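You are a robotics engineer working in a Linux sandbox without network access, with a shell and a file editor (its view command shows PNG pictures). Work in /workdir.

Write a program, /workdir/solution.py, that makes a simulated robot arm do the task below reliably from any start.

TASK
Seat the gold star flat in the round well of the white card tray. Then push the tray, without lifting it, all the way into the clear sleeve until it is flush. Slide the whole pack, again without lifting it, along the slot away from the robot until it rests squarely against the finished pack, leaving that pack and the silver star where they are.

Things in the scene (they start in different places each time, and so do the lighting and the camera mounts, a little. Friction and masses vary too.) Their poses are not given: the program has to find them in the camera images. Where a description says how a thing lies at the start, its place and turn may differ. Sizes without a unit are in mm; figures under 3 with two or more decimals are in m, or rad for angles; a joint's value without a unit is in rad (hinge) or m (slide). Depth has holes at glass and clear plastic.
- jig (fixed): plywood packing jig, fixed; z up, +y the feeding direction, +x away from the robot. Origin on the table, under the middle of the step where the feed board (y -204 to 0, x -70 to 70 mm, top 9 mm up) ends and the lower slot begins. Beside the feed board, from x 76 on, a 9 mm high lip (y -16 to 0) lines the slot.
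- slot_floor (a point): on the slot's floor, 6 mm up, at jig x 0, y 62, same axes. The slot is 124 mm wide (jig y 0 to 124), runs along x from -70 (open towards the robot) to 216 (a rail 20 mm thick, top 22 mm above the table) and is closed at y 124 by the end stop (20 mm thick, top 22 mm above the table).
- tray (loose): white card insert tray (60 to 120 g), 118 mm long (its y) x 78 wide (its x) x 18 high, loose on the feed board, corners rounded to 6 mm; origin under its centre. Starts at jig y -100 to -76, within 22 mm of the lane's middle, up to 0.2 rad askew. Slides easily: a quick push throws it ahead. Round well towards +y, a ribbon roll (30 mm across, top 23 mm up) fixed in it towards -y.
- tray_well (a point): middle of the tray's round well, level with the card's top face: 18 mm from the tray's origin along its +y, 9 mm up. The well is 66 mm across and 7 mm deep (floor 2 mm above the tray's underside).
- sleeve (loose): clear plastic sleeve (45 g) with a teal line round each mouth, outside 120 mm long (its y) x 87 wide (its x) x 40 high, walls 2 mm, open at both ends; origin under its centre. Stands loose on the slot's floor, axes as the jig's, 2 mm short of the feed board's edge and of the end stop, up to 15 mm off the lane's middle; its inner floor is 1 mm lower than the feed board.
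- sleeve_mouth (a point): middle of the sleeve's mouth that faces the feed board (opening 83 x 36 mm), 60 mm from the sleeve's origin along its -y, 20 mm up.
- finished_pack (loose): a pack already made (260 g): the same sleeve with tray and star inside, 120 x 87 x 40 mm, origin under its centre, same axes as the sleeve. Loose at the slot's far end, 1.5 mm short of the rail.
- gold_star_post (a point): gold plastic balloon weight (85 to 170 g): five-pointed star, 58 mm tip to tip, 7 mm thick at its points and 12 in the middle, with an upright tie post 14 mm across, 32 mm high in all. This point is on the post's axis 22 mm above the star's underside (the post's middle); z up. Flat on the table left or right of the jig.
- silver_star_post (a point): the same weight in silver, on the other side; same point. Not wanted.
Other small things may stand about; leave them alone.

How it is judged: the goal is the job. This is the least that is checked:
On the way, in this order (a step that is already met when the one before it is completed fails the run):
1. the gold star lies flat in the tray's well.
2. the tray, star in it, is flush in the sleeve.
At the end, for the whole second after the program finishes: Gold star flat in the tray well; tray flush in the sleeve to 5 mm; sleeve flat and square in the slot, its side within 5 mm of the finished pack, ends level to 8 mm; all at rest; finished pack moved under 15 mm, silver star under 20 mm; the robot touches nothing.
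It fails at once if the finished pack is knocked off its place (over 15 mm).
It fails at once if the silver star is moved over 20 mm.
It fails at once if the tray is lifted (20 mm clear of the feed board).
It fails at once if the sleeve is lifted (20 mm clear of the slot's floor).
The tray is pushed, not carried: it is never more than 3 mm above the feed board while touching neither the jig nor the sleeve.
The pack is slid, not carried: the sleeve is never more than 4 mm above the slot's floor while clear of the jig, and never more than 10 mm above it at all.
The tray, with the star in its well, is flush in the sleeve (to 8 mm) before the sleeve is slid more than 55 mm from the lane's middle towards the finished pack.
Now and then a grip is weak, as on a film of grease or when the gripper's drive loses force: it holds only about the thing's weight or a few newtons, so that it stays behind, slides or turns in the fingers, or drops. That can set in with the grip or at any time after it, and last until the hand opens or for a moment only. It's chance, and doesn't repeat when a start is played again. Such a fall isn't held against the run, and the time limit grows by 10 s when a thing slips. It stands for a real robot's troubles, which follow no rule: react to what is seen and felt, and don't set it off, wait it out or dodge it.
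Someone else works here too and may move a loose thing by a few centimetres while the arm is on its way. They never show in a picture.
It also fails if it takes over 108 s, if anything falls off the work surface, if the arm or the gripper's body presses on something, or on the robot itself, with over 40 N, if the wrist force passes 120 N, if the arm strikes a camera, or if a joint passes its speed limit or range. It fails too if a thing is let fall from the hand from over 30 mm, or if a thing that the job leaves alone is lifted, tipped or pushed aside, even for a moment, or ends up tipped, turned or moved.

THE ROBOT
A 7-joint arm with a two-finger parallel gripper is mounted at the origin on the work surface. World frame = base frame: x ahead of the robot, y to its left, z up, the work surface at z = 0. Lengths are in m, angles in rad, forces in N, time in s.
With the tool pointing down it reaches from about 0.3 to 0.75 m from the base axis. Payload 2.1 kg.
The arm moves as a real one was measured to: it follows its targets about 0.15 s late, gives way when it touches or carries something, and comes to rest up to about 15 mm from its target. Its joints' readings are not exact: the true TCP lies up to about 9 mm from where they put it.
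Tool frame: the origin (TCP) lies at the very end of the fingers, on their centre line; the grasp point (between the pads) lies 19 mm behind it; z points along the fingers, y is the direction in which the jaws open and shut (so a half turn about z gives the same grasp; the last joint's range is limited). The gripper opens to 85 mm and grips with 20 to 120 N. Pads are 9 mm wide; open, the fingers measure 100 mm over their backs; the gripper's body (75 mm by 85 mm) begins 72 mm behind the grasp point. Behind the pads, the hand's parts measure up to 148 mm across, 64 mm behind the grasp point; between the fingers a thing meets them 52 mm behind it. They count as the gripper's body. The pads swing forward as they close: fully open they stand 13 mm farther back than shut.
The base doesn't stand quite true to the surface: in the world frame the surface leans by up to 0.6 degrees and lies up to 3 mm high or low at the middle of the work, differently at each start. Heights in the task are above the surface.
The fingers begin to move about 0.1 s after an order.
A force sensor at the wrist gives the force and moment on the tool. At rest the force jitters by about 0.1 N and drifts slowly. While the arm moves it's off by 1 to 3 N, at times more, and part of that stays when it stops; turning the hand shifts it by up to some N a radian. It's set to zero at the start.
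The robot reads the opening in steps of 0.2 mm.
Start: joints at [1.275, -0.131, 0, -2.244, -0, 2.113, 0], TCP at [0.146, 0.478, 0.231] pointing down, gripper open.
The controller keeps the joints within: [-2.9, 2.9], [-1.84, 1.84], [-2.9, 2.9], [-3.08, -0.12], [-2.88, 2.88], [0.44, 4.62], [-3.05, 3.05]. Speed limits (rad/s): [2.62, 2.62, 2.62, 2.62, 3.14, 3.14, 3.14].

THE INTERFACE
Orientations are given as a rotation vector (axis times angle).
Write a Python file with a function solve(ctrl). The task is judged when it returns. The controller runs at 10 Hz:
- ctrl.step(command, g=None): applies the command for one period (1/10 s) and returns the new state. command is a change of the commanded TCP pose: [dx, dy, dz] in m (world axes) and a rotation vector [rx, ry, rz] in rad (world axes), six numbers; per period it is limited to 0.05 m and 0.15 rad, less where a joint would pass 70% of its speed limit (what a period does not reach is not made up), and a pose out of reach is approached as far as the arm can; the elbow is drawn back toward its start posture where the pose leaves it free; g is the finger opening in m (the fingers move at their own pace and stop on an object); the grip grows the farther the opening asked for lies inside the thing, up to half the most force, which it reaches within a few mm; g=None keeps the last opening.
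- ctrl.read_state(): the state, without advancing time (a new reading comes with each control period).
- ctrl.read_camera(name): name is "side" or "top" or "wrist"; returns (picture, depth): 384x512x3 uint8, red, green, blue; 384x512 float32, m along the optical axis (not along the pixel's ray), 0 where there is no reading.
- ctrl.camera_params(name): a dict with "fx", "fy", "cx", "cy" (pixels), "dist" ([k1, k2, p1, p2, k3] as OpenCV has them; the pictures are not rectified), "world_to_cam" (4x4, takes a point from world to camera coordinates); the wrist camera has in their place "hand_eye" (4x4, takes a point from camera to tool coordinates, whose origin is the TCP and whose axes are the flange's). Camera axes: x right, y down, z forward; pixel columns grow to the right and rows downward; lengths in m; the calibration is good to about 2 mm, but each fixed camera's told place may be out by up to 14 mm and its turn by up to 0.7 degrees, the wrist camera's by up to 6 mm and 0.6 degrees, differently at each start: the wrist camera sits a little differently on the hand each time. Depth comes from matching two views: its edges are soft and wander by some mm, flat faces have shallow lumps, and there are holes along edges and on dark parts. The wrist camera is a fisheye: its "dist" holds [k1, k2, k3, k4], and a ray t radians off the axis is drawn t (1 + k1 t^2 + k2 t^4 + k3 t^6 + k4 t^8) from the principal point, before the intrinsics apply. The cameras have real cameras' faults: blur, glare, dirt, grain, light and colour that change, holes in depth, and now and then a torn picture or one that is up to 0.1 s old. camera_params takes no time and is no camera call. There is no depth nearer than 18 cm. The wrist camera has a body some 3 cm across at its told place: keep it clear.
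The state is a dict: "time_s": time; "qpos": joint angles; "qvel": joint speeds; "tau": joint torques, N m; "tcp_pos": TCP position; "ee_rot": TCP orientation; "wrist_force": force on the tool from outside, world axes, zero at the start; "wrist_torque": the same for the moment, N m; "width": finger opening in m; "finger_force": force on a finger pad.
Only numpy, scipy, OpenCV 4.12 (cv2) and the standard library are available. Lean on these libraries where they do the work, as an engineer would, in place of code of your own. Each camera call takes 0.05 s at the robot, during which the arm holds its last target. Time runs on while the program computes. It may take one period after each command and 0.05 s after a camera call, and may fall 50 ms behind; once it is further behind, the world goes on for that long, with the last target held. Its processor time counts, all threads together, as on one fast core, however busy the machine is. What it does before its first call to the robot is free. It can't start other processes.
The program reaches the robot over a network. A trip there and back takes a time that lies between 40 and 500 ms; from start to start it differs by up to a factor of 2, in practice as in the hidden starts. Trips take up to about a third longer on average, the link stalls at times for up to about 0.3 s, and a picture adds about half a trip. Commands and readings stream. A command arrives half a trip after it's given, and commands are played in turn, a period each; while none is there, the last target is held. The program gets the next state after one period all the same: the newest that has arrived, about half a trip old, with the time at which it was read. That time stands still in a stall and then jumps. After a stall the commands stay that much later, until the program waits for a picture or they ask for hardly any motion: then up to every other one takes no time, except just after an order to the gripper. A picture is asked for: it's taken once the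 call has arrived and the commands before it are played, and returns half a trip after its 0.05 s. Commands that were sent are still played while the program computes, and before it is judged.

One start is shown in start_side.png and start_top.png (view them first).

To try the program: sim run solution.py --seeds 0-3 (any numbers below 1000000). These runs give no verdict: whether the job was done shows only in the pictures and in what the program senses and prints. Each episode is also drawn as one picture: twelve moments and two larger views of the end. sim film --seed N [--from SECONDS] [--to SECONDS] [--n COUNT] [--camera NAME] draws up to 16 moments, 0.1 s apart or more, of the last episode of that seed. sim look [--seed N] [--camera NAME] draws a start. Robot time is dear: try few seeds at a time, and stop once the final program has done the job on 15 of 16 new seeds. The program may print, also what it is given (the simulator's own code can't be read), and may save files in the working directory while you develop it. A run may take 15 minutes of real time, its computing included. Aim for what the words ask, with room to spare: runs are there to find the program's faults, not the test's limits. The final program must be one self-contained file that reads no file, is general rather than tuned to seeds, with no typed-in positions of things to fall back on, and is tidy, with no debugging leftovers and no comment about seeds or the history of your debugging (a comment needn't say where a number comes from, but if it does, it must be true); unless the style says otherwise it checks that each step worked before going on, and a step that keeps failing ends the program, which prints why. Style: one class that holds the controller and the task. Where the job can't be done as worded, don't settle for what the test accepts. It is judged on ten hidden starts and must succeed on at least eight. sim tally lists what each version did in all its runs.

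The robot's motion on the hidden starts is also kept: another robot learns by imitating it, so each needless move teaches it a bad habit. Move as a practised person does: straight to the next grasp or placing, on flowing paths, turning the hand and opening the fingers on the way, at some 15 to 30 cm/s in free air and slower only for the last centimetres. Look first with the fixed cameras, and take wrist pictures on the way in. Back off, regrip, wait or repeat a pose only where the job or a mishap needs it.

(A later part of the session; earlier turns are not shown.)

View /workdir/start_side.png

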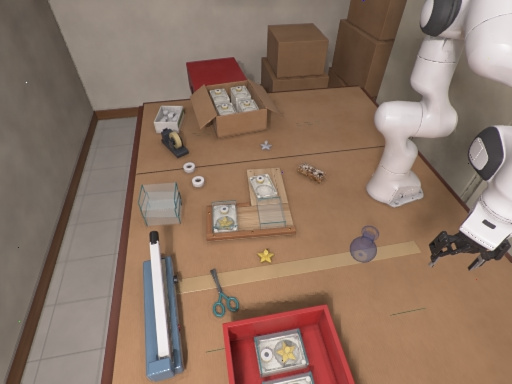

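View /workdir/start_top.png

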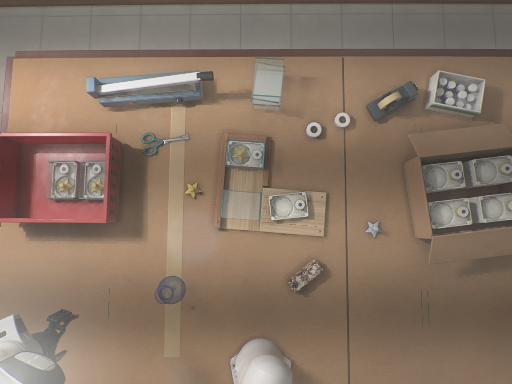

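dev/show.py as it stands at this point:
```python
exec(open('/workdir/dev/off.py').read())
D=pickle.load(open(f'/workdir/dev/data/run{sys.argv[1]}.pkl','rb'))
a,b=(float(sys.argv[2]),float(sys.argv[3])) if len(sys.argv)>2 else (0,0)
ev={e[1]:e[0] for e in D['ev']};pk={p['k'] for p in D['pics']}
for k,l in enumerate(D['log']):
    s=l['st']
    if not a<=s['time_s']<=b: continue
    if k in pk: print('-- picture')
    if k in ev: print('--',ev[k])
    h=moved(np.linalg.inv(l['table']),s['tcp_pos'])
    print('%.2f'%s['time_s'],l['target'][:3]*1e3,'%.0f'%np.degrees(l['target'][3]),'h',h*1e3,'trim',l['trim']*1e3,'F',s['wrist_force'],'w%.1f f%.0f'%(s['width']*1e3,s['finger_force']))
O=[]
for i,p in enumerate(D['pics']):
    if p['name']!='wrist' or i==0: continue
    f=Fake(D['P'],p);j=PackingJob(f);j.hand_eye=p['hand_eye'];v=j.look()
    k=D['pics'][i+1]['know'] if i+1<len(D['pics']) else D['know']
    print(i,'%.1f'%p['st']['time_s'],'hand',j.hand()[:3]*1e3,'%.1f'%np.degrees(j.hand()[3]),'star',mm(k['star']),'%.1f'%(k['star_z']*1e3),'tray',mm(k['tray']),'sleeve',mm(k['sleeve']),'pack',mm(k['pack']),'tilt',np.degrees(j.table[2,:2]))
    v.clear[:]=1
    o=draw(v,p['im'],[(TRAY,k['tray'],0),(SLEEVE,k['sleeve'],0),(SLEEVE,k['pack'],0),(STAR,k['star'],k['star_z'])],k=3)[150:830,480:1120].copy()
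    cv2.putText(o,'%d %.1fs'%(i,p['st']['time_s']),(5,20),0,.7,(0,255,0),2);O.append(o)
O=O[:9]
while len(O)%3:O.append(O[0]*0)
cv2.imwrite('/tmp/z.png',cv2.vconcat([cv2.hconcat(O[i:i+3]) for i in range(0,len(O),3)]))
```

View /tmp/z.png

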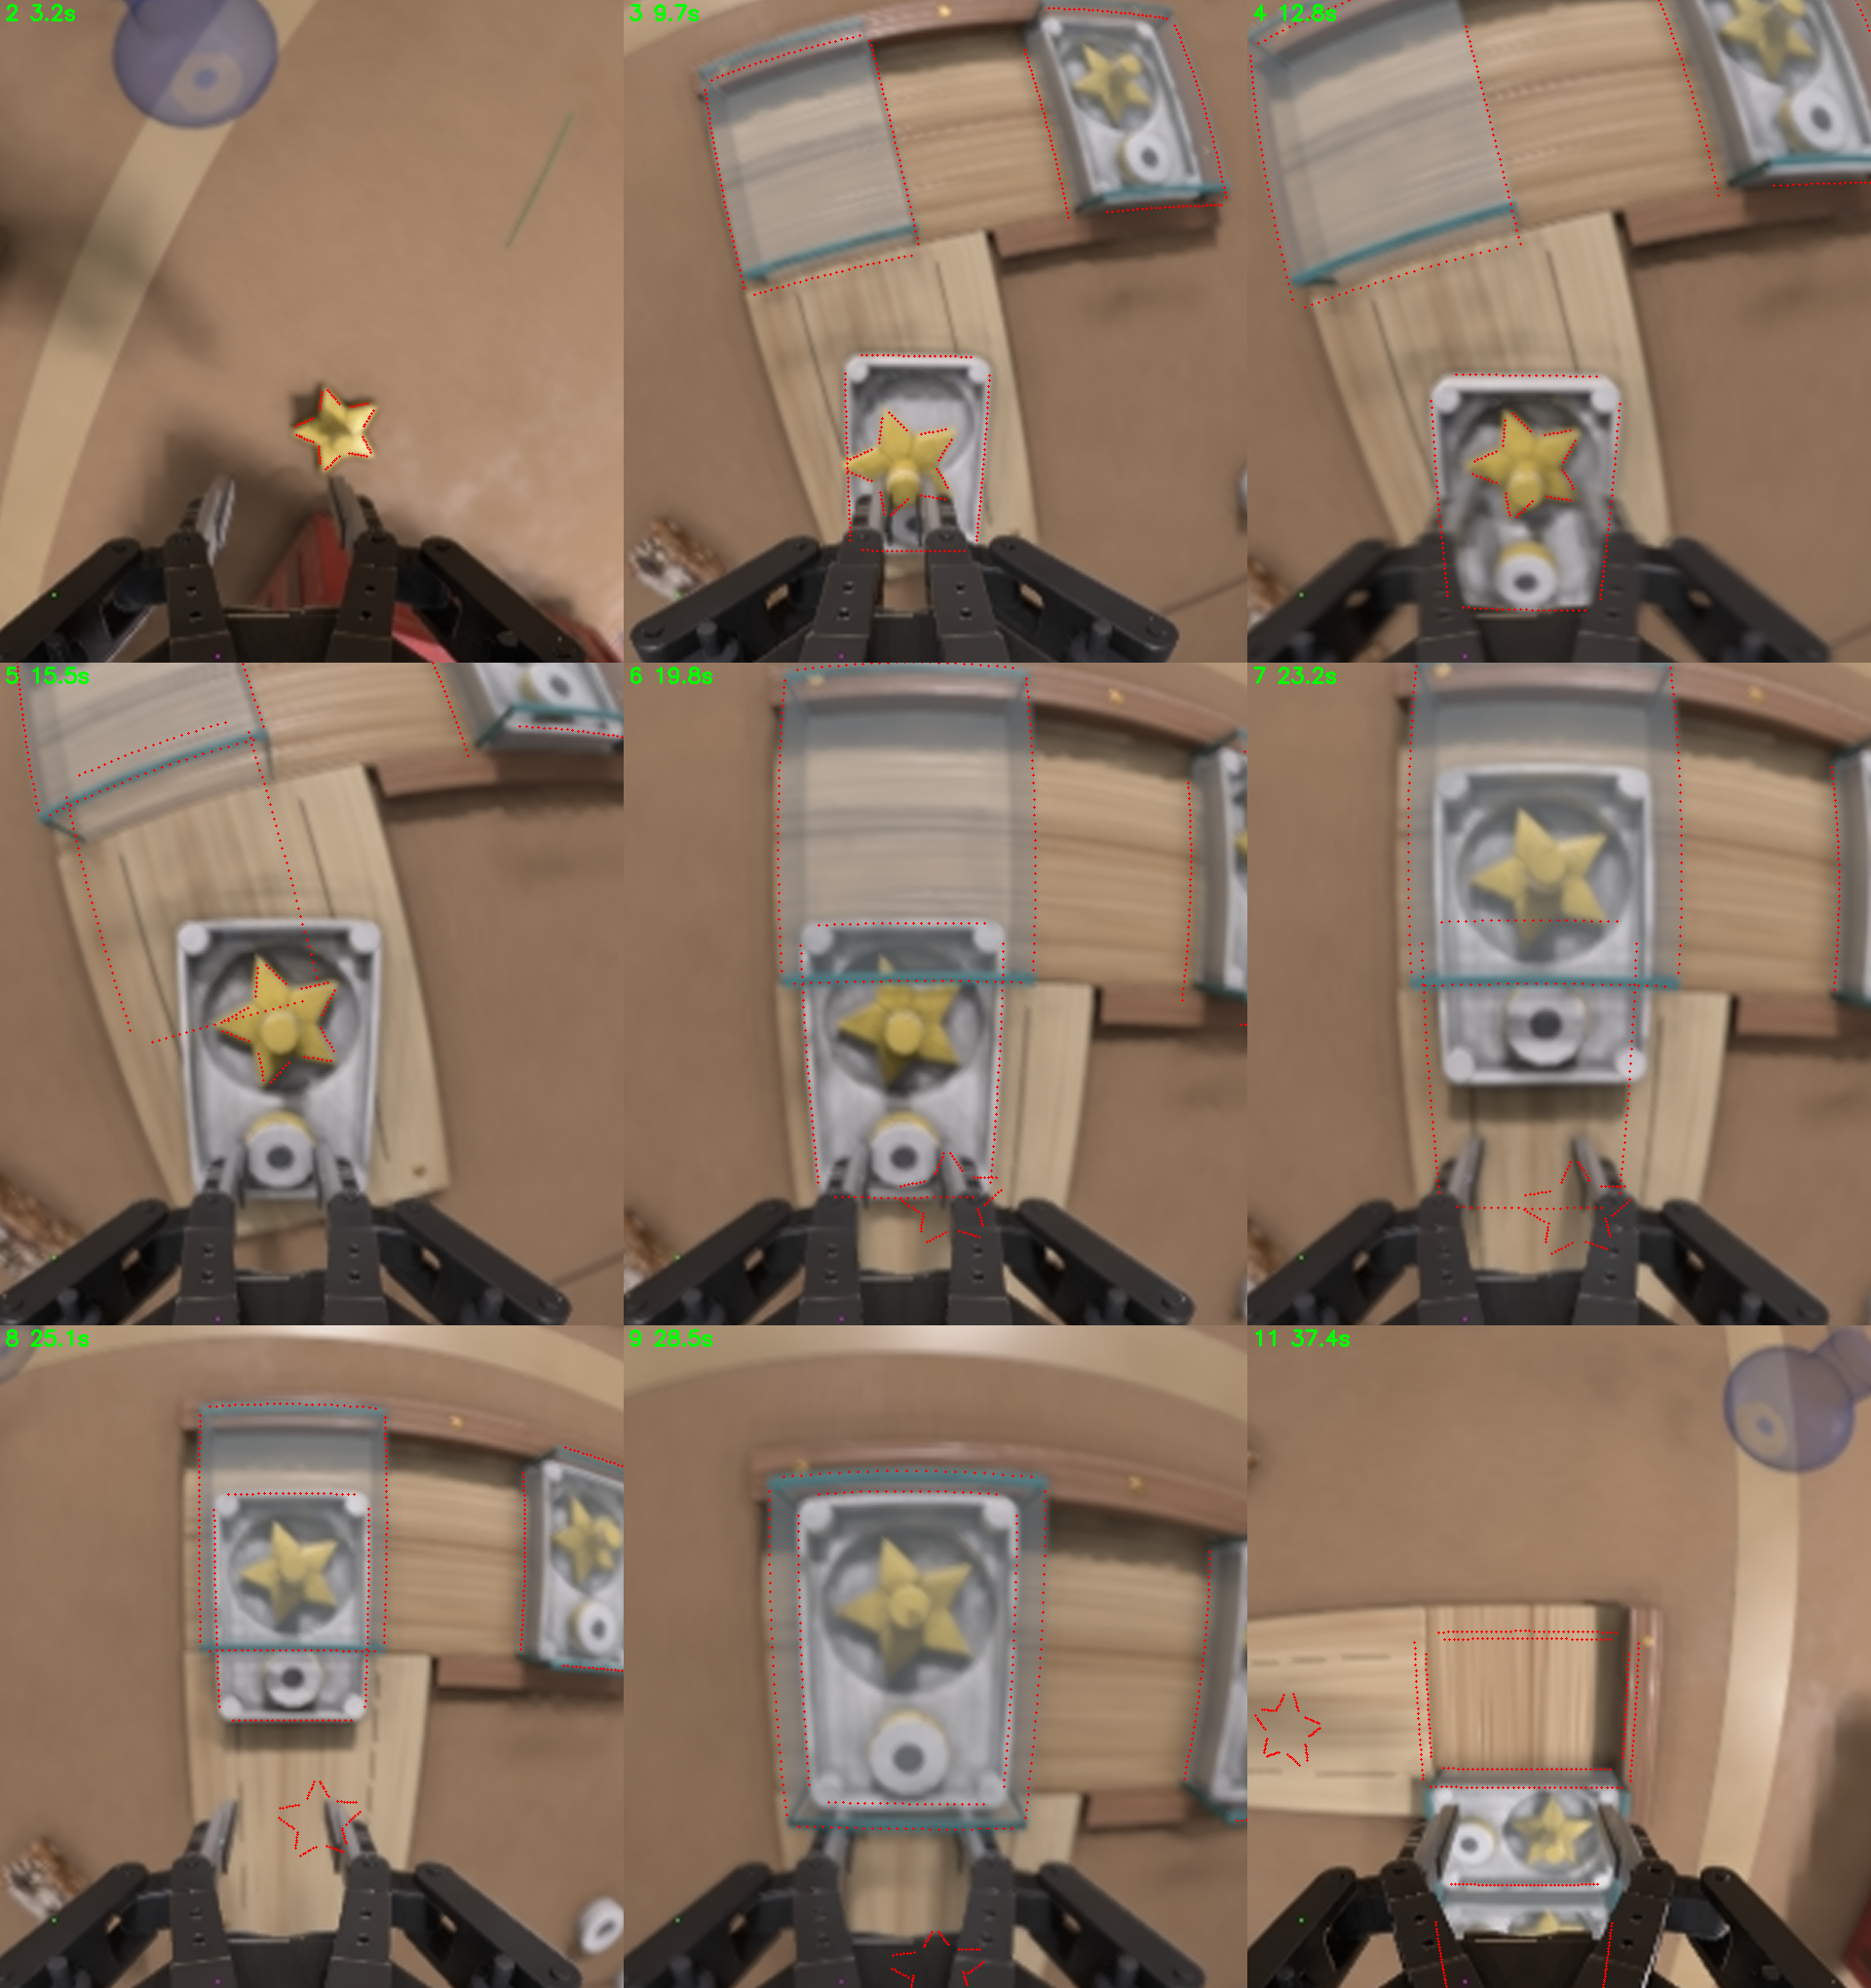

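View /workdir/pics/film_3_3.png

```bash
cd /workdir; python3 dev/show.py 1 19.1 21.4 | head -30; cat > /tmp/a.py <<'E'
exec(open('dev/off.py').read())
D=pickle.load(open('dev/data/run1.pkl','rb'))
O=[]
for i,box in((3,(225,185,70)),(9,(225,195,70)),(6,(225,195,70)),(10,(190,170,110)),(11,(200,185,110))):
    x,y,w=box;O.append(cv2.resize(D['pics'][i]['im'][y:y+w,x:x+w,::-1],(640,640),interpolation=cv2.INTER_CUBIC))
O.append(O[0]*0)
cv2.imwrite('/tmp/z2.png',cv2.vconcat([cv2.hconcat(O[:3]),cv2.hconcat(O[3:])]))
E
python3 /tmp/a.py
```

View /tmp/z2.png

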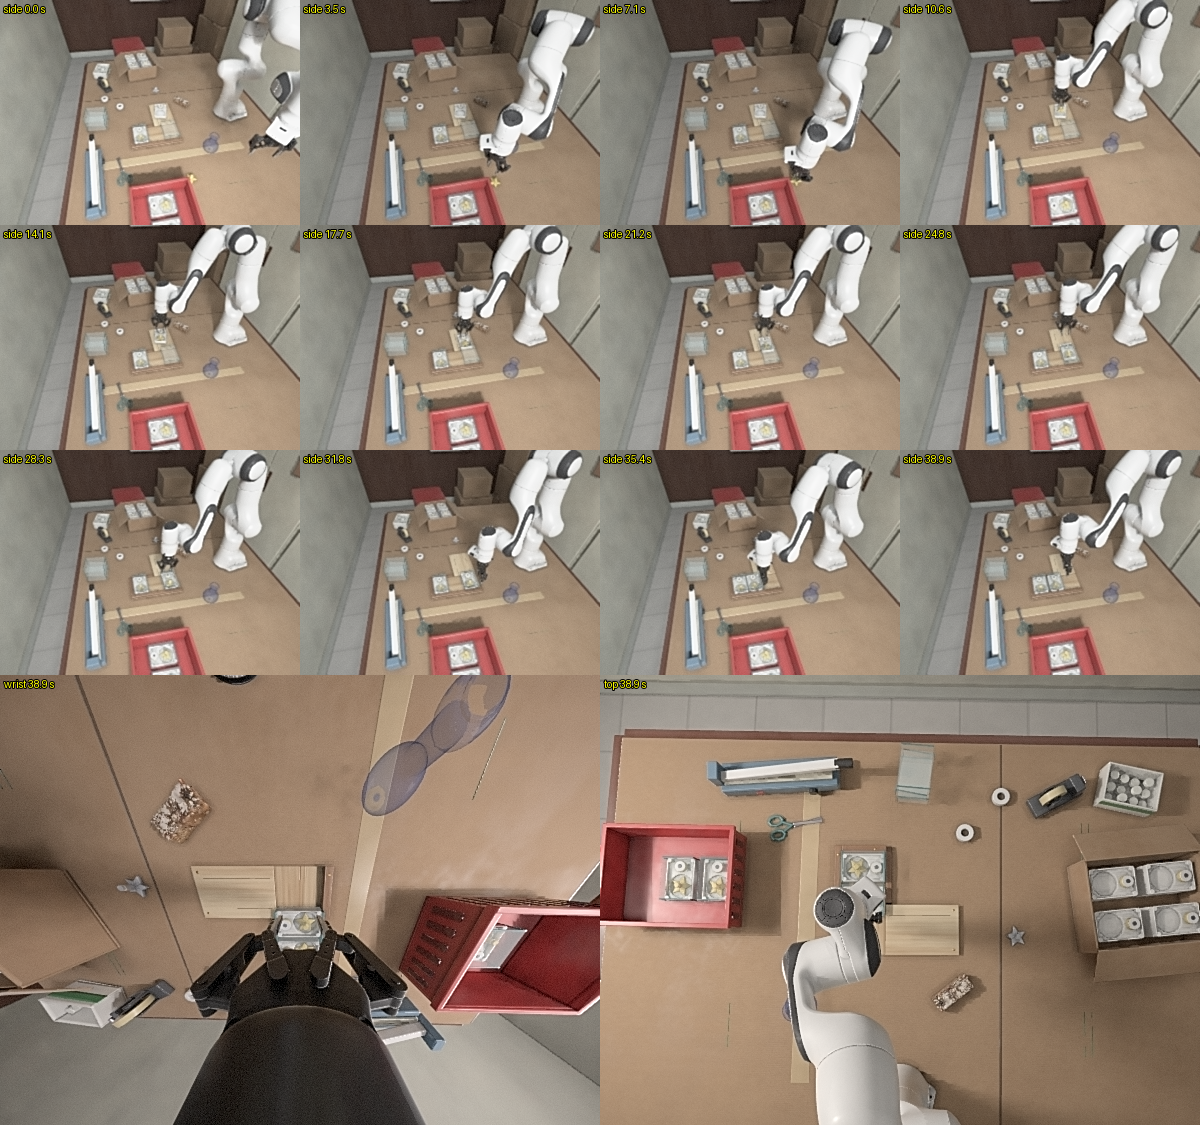

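```text
19.18 [426.8 -19.2  20.4] -89 h [425.7 -21.6  23.9] trim [-2.4  4.2  2.7] F [-0.2 -3.7  3.6] w26.1 f60
19.27 [426.8 -19.2  20.4] -89 h [425.7 -19.7  23.9] trim [-2.4  4.2  2.7] F [-0.7 -3.6  4.5] w26.1 f60
-- picture
-- push_tray
19.90 [426.8 -19.2  21. ] -89 h [425.4 -14.8  23.3] trim [-2.4  4.2  2.7] F [-0.1 -0.4 -0.1] w38.0 f0
19.98 [426.8 -19.2  23.4] -89 h [425.4 -14.8  23.3] trim [-2.   4.2  1.9] F [-0.  -0.3 -0.1] w38.0 f0
20.11 [426.8 -19.6  27.8] -89 h [425.4 -14.8  23.3] trim [-1.7  4.2  1.4] F [-0.1 -0.4 -0.2] w38.0 f0
20.18 [426.8 -21.6  32.7] -89 h [425.4 -14.8  23.3] trim [-1.5  4.2  0.9] F [-0.1 -0.4 -0.1] w38.0 f0
20.31 [426.7 -26.6  36.2] -89 h [425.4 -14.7  23.3] trim [-1.3  4.2  0.7] F [-0.4 -0.4 -0.2] w38.0 f0
20.41 [426.5 -34.5  37.7] -89 h [425.4 -14.6  23.3] trim [-1.1  4.2  0.8] F [-0.3 -0.1 -0.3] w38.0 f0
20.50 [426.3 -43.5  37.6] -89 h [425.6 -14.6  23.9] trim [-1.   4.2  1.1] F [-0.3 -0.2 -0.6] w38.0 f0
20.56 [426.1 -51.   35.9] -89 h [425.9 -14.9  25.2] trim [-0.9  4.2  1.2] F [ 0.1 -0.  -0.6] w38.0 f0
20.68 [426.  -55.5  32. ] -89 h [426.6 -18.7  30.3] trim [-0.9  4.2  1.3] F [-0.4 -0.1 -0.3] w38.0 f0
20.78 [426.  -57.   26.3] -89 h [426.7 -25.8  34.4] trim [-1.1  4.2  1.1] F [-0.4 -0.2 -0.2] w38.0 f0
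20.91 [426.  -56.2  20.5] -89 h [426.2 -37.9  36.9] trim [-1.1  4.2  1.2] F [ 0.1 -0.4  0.6] w38.0 f0
20.98 [426.  -53.3  16.4] -89 h [425.6 -43.8  36.8] trim [-1.1  4.2  1.2] F [ 0.2 -0.4 -0.3] w38.0 f0
21.12 [425.9 -48.2  14.4] -89 h [423.2 -51.7  34.2] trim [-0.9  4.2  1.4] F [-0.3 -0.6  0. ] w38.0 f0
21.22 [425.9 -41.7  14. ] -89 h [422.4 -53.1  30.1] trim [-0.1  4.2  1.5] F [-0.1 -0.4  0.2] w38.0 f0
21.31 [425.9 -34.7  14. ] -89 h [421.9 -53.1  24.7] trim [0.7 4.2 1.6] F [ 0.  -0.3 -0.4] w38.0 f0
21.38 [425.8 -27.7  14. ] -89 h [421.4 -52.3  20. ] trim [1.3 4.2 1.5] F [-0.4 -1.  -0.5] w38.0 f0
2 3.2 hand [392.6 416.2  82.3] 28.2 star [378.2 447.6  10.3] 0.0 tray [439.9 -74.9 -13.2] sleeve [424. 102.   0.] pack [604. 108.   0.] tilt [1.6 0.4]
3 9.7 hand [438.9 -54.3  79.7] -102.3 star [439.  -51.3  23.9] 63.1 tray [442.6 -68.  -13.1] sleeve [424. 102.   0.] pack [604. 108.   0.] tilt [ 0.8 -0.3]
4 12.8 hand [448.3 -53.8  26.1] -103.1 star [448.4 -51.2 -47.5] 11.0 tray [443.  -67.6 -13.7] sleeve [424. 102.   0.] pack [604. 108.   0.] tilt [ 1.  -0.2]
5 15.5 hand [ 435.2 -102.    23.4] -103.8 star [448.4 -51.2 -47.5] 11.0 tray [425.7  15.7   1.1] sleeve [423.9 112.7   1.1] pack [604. 108.   0.] tilt [ 0.9 -0.3]
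6 19.8 hand [425.4 -16.   23.4] -89.0 star [448.4 -51.2 -47.5] 11.0 tray [424.   18.1   1.5] sleeve [423.6 116.1   1.4] pack [604. 108.   0.] tilt [ 0.9 -0.1]
7 23.2 hand [424.6 -16.4  14.3] -88.6 star [448.4 -51.2 -47.5] 11.0 tray [424.   18.1   1.5] sleeve [427.  115.5   1.6] pack [610.3 117.6   2.1] tilt [ 1.  -0.2]
8 25.1 hand [424.2 -11.5  78. ] -88.5 star [448.4 -51.2 -47.5] 11.0 tray [426.9  74.6   2. ] sleeve [425.8 114.3   1.5] pack [610.3 117.6   2.1] tilt [ 1.  -0.2]
9 28.5 hand [428.   47.8  13.4] -88.6 star [448.4 -51.2 -47.5] 11.0 tray [427.2 115.5   1.2] sleeve [427.2 115.5   1.2] pack [610.5 117.5   1.6] tilt [ 1.  -0.2]
11 37.4 hand [457.7 117.9 100.9] 1.3 star [448.4 -51.2 -47.5] 11.0 tray [427.2 115.5   1.2] sleeve [427.2 115.5   1.2] pack [610.5 117.5   1.6] tilt [ 1.6 -0.2]
```

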